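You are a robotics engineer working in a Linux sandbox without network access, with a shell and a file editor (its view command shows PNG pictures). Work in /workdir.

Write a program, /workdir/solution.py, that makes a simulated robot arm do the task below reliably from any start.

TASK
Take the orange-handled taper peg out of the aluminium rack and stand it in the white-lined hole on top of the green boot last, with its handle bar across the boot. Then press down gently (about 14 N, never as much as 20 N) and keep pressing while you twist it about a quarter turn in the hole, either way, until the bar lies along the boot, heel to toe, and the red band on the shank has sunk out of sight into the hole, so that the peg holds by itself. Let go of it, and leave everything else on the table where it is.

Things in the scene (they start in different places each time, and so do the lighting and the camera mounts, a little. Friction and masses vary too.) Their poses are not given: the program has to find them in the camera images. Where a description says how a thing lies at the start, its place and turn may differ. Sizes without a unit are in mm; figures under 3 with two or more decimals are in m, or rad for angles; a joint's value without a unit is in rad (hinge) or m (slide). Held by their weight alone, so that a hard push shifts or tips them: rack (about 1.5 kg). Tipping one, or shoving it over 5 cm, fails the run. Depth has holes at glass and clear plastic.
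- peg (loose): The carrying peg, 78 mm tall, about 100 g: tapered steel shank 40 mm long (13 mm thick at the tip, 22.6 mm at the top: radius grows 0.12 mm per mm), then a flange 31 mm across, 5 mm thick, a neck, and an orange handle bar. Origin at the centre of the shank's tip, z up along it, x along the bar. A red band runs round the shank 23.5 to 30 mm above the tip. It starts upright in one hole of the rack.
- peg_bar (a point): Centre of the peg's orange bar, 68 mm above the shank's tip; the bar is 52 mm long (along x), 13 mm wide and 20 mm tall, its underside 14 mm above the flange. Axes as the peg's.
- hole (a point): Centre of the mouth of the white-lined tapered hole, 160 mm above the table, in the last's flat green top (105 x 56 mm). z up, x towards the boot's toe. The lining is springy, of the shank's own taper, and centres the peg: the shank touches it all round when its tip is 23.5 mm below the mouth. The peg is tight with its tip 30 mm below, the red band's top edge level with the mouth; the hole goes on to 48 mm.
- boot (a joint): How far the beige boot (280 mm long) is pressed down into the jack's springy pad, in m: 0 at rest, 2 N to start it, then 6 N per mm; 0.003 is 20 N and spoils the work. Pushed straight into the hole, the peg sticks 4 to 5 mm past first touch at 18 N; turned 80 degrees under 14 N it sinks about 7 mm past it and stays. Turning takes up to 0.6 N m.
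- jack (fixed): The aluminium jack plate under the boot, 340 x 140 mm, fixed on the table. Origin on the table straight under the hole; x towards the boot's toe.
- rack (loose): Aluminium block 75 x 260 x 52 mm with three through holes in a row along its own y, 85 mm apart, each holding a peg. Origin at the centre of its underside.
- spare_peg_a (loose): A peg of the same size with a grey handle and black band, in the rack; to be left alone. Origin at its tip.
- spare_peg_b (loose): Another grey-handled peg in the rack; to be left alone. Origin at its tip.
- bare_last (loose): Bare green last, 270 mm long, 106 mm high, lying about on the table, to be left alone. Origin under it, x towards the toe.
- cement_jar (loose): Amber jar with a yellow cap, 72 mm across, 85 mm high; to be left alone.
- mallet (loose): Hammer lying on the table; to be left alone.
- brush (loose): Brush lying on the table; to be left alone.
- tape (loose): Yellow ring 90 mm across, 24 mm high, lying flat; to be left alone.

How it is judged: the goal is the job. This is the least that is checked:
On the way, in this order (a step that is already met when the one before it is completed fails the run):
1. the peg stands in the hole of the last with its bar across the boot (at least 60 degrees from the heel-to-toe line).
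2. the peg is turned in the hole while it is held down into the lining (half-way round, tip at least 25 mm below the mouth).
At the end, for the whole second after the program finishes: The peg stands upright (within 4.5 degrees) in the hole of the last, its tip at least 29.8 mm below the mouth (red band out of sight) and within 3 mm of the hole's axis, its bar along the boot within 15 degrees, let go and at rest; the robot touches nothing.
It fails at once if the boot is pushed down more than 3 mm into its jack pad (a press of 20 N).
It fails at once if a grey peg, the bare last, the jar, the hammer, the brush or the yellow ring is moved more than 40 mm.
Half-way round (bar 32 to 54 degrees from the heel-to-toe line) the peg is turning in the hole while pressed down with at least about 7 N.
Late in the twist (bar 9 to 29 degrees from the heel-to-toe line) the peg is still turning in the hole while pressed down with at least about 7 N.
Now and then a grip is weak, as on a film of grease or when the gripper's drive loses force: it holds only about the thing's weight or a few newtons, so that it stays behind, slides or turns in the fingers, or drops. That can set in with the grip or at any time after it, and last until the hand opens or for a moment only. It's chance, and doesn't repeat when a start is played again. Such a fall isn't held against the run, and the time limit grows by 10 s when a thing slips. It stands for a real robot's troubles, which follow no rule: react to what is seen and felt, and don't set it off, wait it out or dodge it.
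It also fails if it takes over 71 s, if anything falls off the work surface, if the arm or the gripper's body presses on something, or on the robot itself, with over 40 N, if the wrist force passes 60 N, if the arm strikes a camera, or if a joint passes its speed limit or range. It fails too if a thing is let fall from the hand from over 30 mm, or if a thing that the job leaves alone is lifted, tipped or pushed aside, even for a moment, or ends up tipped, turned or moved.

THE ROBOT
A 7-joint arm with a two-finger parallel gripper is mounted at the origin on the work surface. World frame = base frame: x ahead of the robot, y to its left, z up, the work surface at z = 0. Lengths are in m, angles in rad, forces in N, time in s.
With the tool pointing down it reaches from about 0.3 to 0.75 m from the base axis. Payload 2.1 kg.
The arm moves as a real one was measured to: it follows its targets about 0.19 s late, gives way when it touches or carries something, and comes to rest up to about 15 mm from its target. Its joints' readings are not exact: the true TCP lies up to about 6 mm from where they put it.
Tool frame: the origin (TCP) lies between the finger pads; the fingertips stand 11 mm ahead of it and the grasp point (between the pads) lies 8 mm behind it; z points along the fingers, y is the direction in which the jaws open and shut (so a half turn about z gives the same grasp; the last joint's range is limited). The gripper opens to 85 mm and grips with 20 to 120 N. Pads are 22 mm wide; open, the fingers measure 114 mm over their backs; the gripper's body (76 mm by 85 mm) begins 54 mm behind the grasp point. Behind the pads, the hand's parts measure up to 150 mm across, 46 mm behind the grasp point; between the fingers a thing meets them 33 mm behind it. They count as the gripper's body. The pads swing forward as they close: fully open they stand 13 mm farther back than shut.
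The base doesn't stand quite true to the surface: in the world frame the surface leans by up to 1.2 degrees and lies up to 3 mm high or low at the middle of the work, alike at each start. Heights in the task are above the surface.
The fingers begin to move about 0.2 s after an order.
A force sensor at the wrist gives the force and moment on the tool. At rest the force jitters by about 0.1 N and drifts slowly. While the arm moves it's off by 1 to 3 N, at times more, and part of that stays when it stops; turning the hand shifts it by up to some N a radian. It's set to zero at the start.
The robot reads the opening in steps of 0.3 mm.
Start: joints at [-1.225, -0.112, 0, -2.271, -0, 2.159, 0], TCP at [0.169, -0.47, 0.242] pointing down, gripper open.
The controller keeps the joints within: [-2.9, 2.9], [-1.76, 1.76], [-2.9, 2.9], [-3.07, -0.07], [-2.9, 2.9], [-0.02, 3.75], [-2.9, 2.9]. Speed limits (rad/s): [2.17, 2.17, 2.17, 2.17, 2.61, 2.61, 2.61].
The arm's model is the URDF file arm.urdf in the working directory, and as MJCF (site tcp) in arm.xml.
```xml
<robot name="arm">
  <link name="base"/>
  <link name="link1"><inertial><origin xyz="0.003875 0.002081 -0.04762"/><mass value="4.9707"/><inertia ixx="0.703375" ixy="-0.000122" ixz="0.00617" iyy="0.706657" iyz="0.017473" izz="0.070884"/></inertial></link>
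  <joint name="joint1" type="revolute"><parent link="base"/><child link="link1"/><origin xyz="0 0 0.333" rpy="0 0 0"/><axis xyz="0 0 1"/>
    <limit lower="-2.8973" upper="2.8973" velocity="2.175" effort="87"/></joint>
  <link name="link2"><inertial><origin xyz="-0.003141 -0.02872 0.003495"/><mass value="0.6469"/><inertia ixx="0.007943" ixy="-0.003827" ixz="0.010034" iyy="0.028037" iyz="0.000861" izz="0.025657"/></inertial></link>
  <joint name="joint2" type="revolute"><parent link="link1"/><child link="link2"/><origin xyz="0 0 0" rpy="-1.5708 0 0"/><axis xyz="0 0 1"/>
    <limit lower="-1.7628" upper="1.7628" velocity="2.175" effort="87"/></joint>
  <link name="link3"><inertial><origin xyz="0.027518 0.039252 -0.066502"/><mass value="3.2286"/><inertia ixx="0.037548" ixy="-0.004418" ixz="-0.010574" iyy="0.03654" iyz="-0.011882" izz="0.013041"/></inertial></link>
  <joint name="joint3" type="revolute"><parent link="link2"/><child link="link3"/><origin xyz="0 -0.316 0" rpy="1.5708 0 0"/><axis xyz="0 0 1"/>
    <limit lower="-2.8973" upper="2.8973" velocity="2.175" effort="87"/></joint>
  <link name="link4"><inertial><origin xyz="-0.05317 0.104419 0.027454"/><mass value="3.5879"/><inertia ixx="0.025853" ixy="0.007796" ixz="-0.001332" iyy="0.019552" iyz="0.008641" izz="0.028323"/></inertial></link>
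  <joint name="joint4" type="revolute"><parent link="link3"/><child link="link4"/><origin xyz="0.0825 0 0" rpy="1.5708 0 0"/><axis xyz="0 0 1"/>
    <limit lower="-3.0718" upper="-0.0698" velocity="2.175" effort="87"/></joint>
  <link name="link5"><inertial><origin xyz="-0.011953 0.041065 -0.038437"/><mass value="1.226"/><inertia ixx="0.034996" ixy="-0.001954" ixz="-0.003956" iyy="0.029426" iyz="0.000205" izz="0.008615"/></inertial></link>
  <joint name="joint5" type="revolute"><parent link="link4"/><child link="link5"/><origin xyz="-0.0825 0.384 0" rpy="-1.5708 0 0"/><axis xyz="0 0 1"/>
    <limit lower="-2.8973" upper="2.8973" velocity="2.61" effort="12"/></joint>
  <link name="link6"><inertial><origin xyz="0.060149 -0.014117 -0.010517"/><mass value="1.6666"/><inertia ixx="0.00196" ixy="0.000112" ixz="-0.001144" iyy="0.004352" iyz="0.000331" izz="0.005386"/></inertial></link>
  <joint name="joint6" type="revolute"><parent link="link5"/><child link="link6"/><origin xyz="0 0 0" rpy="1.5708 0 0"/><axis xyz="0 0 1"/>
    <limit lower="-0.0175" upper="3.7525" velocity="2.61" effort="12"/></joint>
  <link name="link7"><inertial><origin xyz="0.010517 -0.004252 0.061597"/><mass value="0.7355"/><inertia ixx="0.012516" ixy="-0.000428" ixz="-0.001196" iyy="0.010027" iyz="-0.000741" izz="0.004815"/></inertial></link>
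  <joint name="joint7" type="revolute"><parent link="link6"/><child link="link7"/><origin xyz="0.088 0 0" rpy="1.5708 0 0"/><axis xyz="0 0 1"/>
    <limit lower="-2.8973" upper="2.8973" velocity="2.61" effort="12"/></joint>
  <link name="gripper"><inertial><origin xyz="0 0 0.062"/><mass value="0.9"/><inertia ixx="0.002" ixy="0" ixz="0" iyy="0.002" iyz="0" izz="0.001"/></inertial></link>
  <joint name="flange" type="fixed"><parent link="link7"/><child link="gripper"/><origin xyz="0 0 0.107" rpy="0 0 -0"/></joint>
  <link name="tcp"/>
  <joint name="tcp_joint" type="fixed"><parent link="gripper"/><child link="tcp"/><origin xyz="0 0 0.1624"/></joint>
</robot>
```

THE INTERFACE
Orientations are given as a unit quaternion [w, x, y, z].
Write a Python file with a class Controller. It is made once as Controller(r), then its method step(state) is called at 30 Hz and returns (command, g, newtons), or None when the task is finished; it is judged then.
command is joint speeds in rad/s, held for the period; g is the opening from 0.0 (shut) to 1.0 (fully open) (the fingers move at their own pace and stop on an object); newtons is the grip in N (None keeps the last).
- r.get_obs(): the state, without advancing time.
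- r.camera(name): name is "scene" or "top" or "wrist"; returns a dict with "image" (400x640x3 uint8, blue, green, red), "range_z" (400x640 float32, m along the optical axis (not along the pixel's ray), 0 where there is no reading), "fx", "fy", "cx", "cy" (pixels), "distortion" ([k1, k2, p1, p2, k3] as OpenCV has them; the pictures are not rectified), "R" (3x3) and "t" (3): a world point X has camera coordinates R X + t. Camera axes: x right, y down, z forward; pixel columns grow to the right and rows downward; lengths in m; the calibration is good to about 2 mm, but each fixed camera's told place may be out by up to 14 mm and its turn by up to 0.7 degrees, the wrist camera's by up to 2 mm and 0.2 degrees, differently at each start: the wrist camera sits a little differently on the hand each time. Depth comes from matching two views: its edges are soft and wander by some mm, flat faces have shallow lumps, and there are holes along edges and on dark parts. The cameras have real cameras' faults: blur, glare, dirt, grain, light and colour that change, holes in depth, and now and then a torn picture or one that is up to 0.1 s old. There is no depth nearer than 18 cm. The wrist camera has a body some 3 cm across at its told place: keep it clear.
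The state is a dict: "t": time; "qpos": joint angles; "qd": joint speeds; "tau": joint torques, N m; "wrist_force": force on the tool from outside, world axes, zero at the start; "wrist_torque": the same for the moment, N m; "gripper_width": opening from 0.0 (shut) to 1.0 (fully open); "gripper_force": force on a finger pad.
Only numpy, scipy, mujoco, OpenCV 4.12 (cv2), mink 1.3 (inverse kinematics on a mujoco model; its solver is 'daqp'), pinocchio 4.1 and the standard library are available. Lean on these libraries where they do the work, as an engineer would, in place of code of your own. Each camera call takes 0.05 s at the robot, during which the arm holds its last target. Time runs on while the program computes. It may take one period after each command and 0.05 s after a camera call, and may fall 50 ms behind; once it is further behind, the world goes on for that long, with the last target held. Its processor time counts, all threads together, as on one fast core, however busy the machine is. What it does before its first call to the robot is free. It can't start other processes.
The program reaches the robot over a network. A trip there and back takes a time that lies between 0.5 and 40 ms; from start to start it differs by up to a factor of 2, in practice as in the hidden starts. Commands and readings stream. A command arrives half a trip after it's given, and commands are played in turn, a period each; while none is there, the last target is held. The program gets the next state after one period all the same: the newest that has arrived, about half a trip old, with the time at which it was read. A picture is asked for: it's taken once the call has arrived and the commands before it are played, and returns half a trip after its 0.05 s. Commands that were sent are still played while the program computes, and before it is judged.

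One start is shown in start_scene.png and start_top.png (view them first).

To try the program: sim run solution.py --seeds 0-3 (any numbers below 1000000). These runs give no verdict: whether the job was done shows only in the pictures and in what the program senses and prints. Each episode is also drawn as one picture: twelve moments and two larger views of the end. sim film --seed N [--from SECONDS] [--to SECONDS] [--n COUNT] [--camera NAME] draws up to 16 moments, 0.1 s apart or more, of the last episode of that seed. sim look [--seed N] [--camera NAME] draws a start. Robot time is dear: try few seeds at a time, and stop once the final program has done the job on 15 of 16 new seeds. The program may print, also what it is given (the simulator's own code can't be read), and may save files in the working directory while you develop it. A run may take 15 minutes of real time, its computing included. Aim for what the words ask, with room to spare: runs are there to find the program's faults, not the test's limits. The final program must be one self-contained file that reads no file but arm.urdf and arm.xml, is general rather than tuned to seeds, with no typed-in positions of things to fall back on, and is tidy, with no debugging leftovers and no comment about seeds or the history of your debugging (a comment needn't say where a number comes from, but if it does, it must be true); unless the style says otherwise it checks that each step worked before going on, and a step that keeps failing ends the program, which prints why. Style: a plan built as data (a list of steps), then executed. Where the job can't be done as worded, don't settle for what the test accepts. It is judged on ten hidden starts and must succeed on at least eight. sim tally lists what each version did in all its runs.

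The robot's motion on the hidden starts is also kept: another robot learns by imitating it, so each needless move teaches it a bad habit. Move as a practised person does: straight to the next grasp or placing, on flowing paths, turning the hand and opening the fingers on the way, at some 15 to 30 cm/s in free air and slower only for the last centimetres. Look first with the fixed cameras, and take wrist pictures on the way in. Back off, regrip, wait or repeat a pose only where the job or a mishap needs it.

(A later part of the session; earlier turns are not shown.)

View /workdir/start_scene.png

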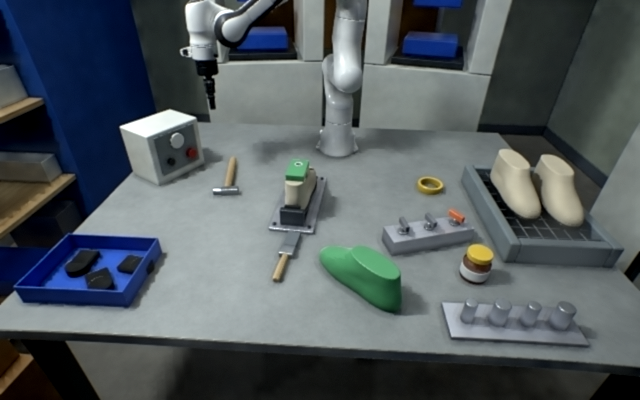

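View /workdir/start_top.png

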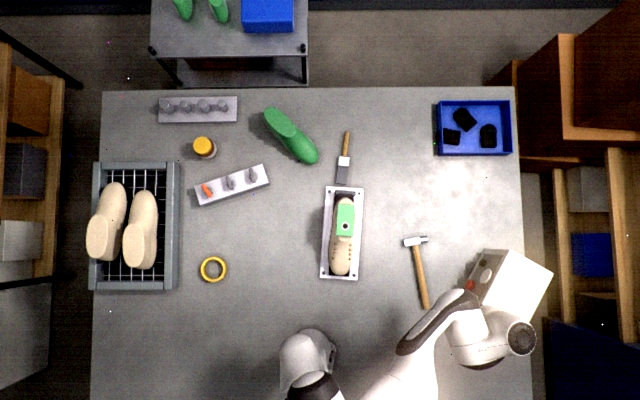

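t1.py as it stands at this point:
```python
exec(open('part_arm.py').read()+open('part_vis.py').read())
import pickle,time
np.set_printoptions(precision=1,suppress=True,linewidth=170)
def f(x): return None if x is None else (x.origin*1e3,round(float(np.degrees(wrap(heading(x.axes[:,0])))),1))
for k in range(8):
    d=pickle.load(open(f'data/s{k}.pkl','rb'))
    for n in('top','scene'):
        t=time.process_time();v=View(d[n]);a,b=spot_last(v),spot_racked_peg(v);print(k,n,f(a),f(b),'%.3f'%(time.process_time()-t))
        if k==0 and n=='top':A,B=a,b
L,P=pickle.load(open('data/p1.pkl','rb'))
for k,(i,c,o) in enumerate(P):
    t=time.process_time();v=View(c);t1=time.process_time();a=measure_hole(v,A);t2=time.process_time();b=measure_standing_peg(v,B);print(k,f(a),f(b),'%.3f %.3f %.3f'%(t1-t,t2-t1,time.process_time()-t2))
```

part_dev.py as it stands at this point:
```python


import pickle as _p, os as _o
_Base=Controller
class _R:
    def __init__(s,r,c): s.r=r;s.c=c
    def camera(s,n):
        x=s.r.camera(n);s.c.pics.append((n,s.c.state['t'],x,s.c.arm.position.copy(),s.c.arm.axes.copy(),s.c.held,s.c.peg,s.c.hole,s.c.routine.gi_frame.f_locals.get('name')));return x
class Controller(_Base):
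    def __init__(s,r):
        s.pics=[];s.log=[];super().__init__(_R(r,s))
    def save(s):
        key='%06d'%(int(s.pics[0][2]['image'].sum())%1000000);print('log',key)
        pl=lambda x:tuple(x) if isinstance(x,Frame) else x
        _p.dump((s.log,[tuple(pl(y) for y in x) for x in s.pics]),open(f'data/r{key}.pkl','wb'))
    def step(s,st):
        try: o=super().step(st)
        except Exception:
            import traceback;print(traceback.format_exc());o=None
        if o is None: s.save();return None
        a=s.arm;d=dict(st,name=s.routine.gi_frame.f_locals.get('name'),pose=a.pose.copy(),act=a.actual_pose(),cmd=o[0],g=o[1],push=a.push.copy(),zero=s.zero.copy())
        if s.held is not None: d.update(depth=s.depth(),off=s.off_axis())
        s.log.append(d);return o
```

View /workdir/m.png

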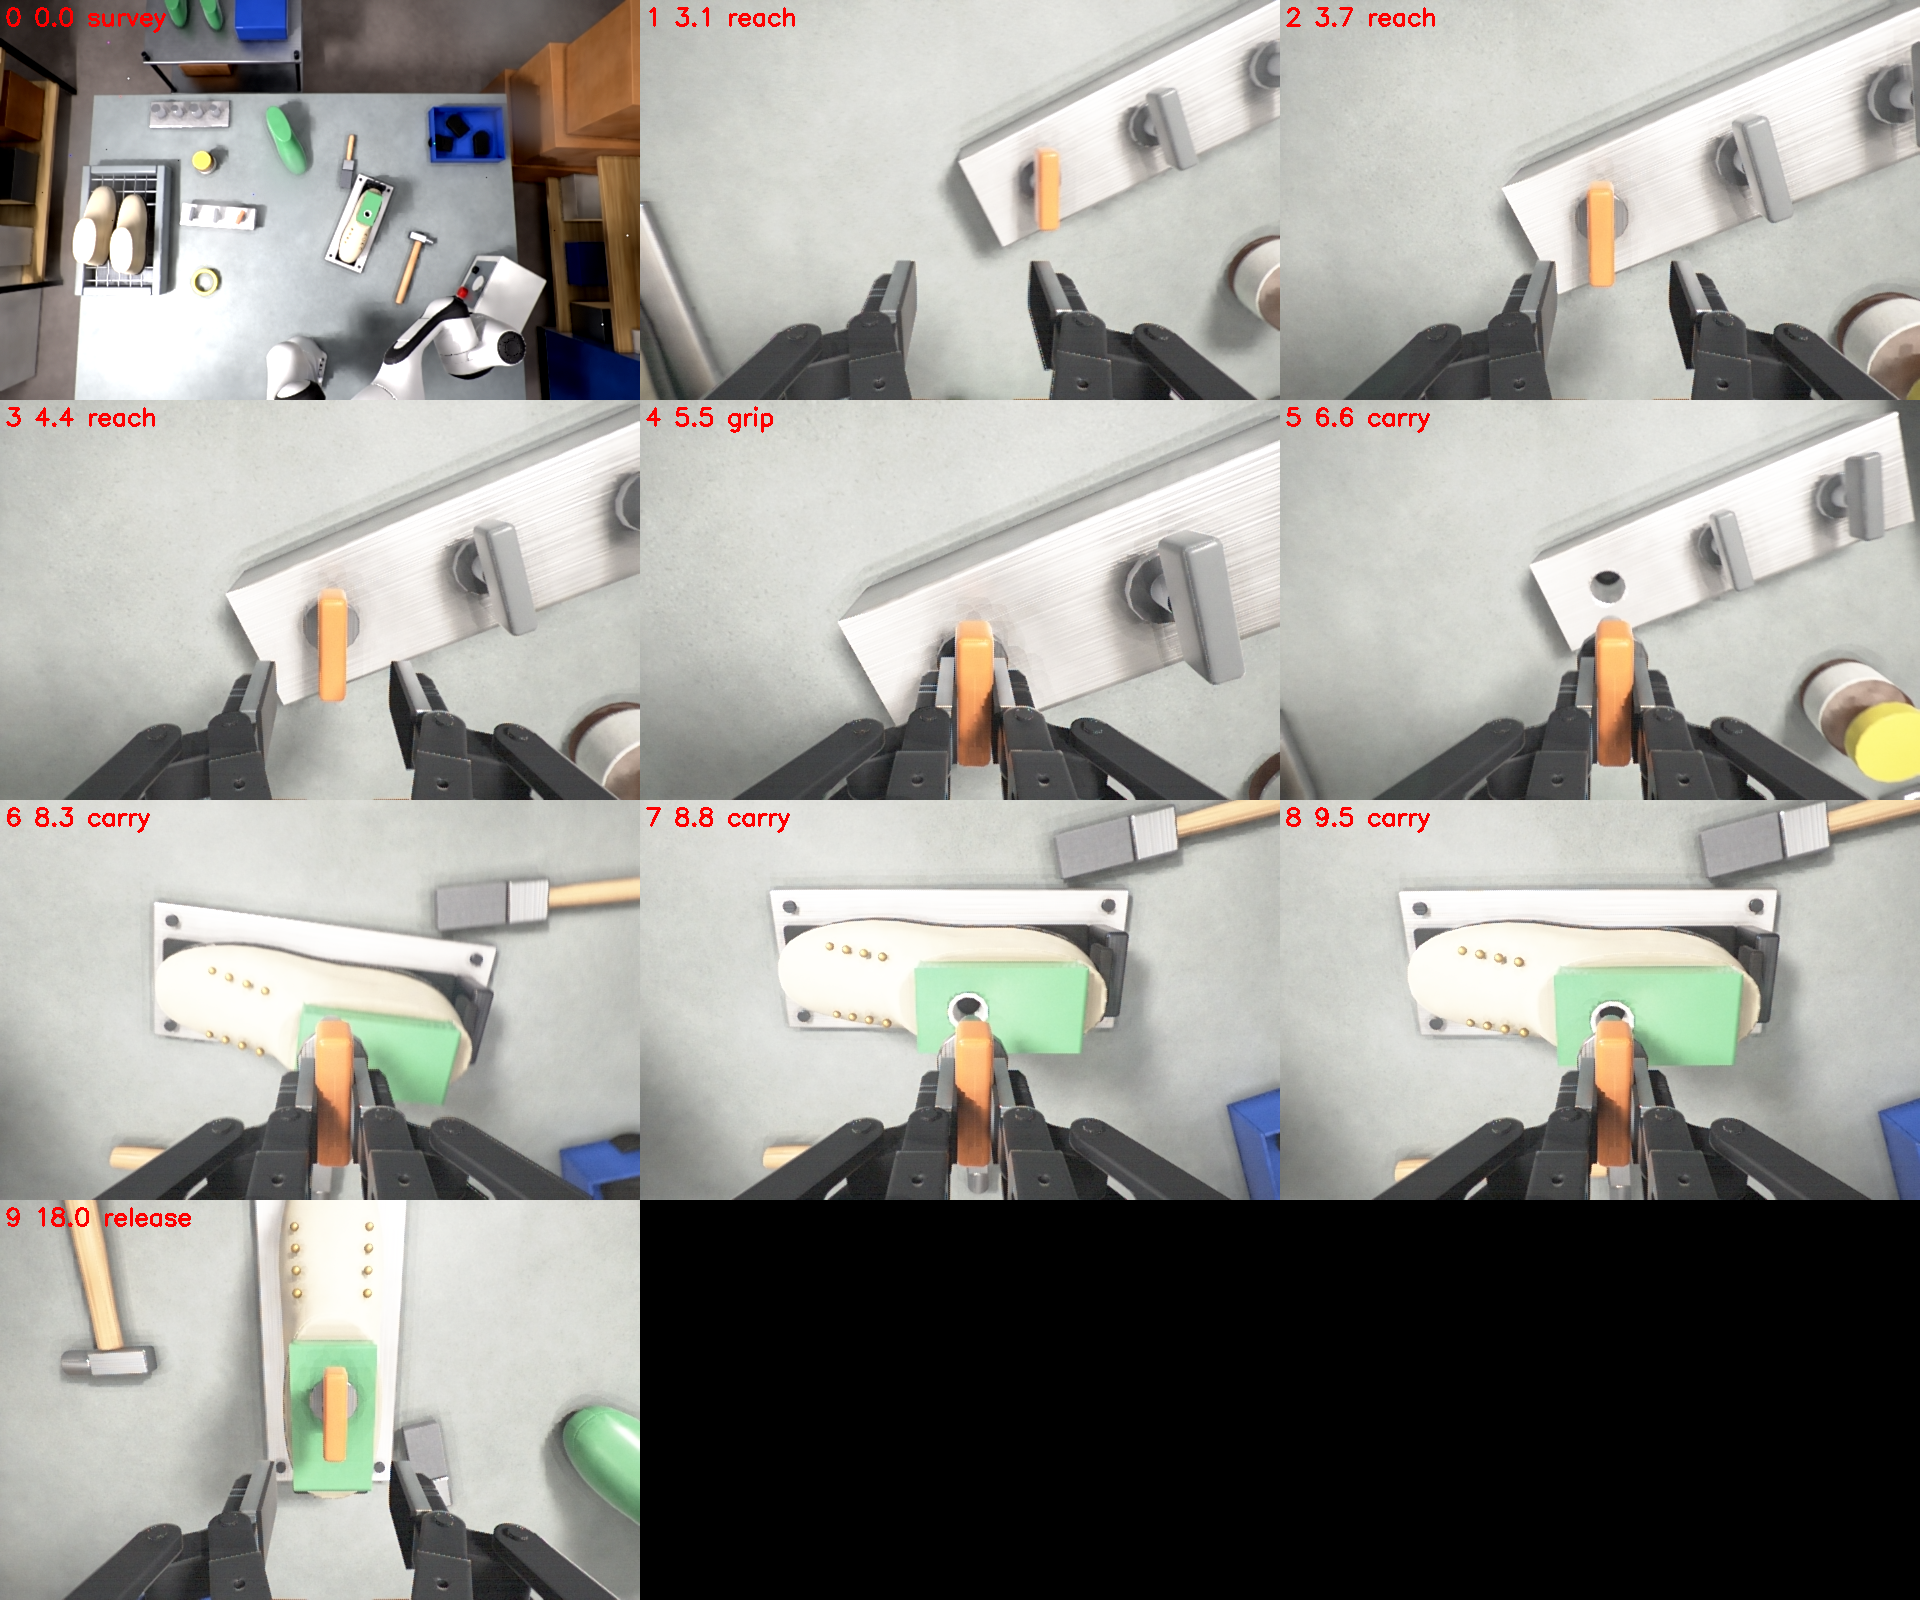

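View /workdir/pics/film_10_0.png

```bash
cd /workdir; cat > t2.py <<'E'
exec(open('part_arm.py').read()+open('part_vis.py').read())
import pickle,sys
np.set_printoptions(precision=2,suppress=True,linewidth=170)
for key in sys.argv[1:]:
  L,P=pickle.load(open(f'data/r{key}.pkl','rb'))
  for i in(1,2,3,-1):
    v=View(P[i][2]);peg=Frame(*P[i][6]);b=bar_blob(v,peg,.05)
    if b is None: continue
    s=''
    for e in(7,13):
        X=v.points(cv2.erode(np.uint8(b),np.ones((e,e)))>0);h=v.height(X)
        if len(h): s+=' %d %s'%(len(h),np.percentile(h,[25,50,75])*1e3)
    h=v.height(v.points(v.greenness()>20)) if i<0 else v.height(v.cloud);h=h[abs(h-(.16 if i<0 else .052))<.004]
    print(key,i,s,np.percentile(h,[25,50,75])*1e3)
E
python t2.py 435200; sim film --seed 0 --from 15.5 --to 19 --n 4 --camera x
```

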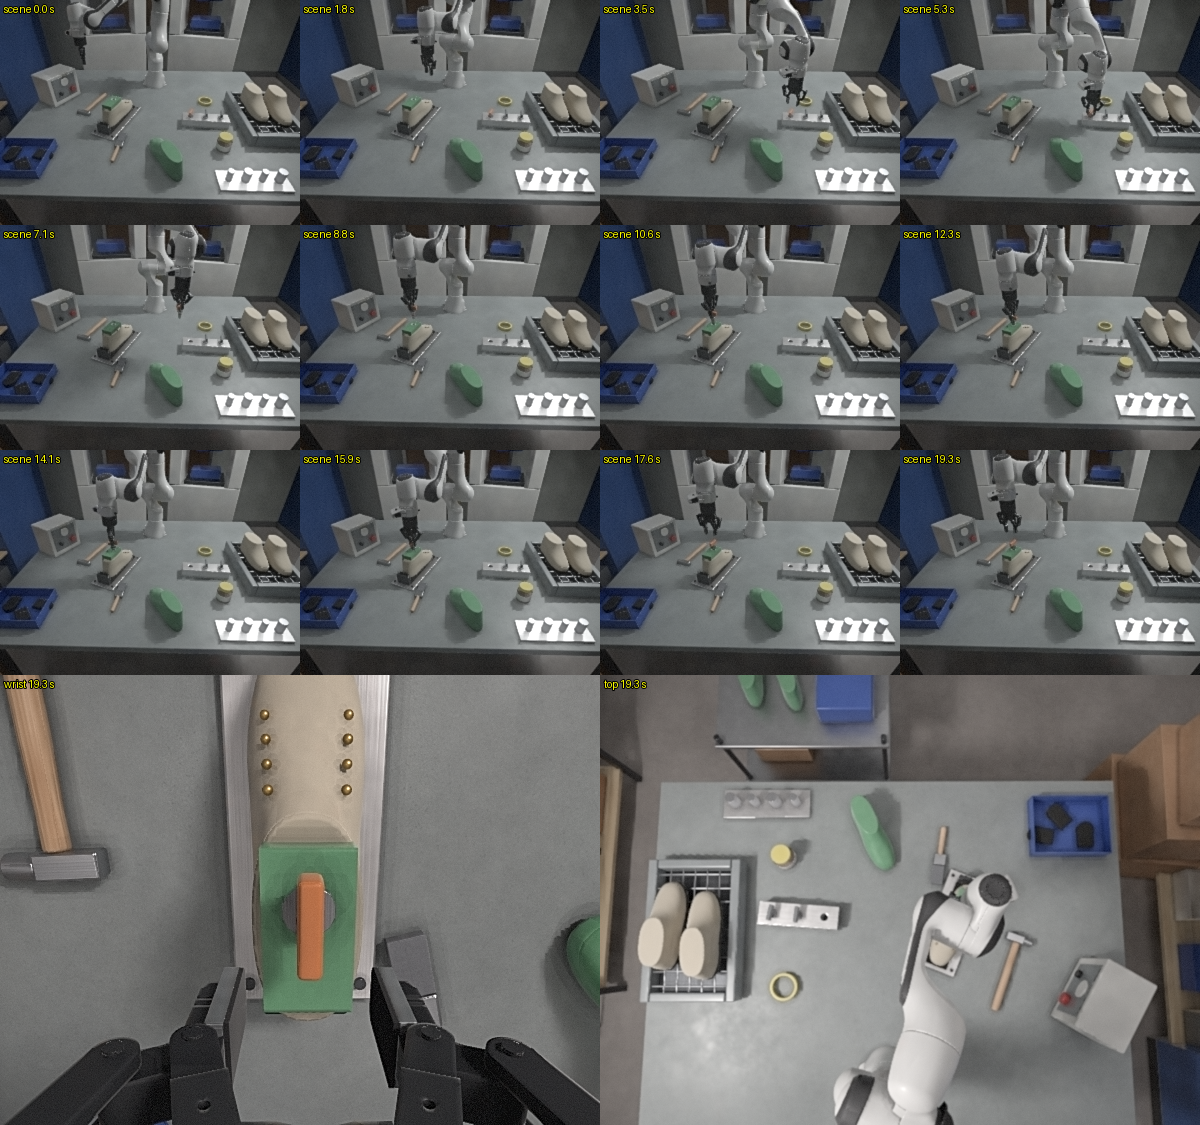

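```text
435200 1  1171 [89.43 89.96 90.46] 657 [89.62 90.09 90.56] [51.57 52.06 52.6 ]
435200 2  1867 [89.57 90.03 90.48] 1184 [89.75 90.15 90.57] [51.64 52.14 52.58]
435200 3  511 [89.77 90.18 90.56] 305 [89.87 90.27 90.64] [51.6  52.07 52.56]
435200 -1  1456 [208.32 208.83 209.28] 846 [208.5  208.97 209.39] [159.99 160.48 160.97]
refused: cameras: scene, top, wrist
```

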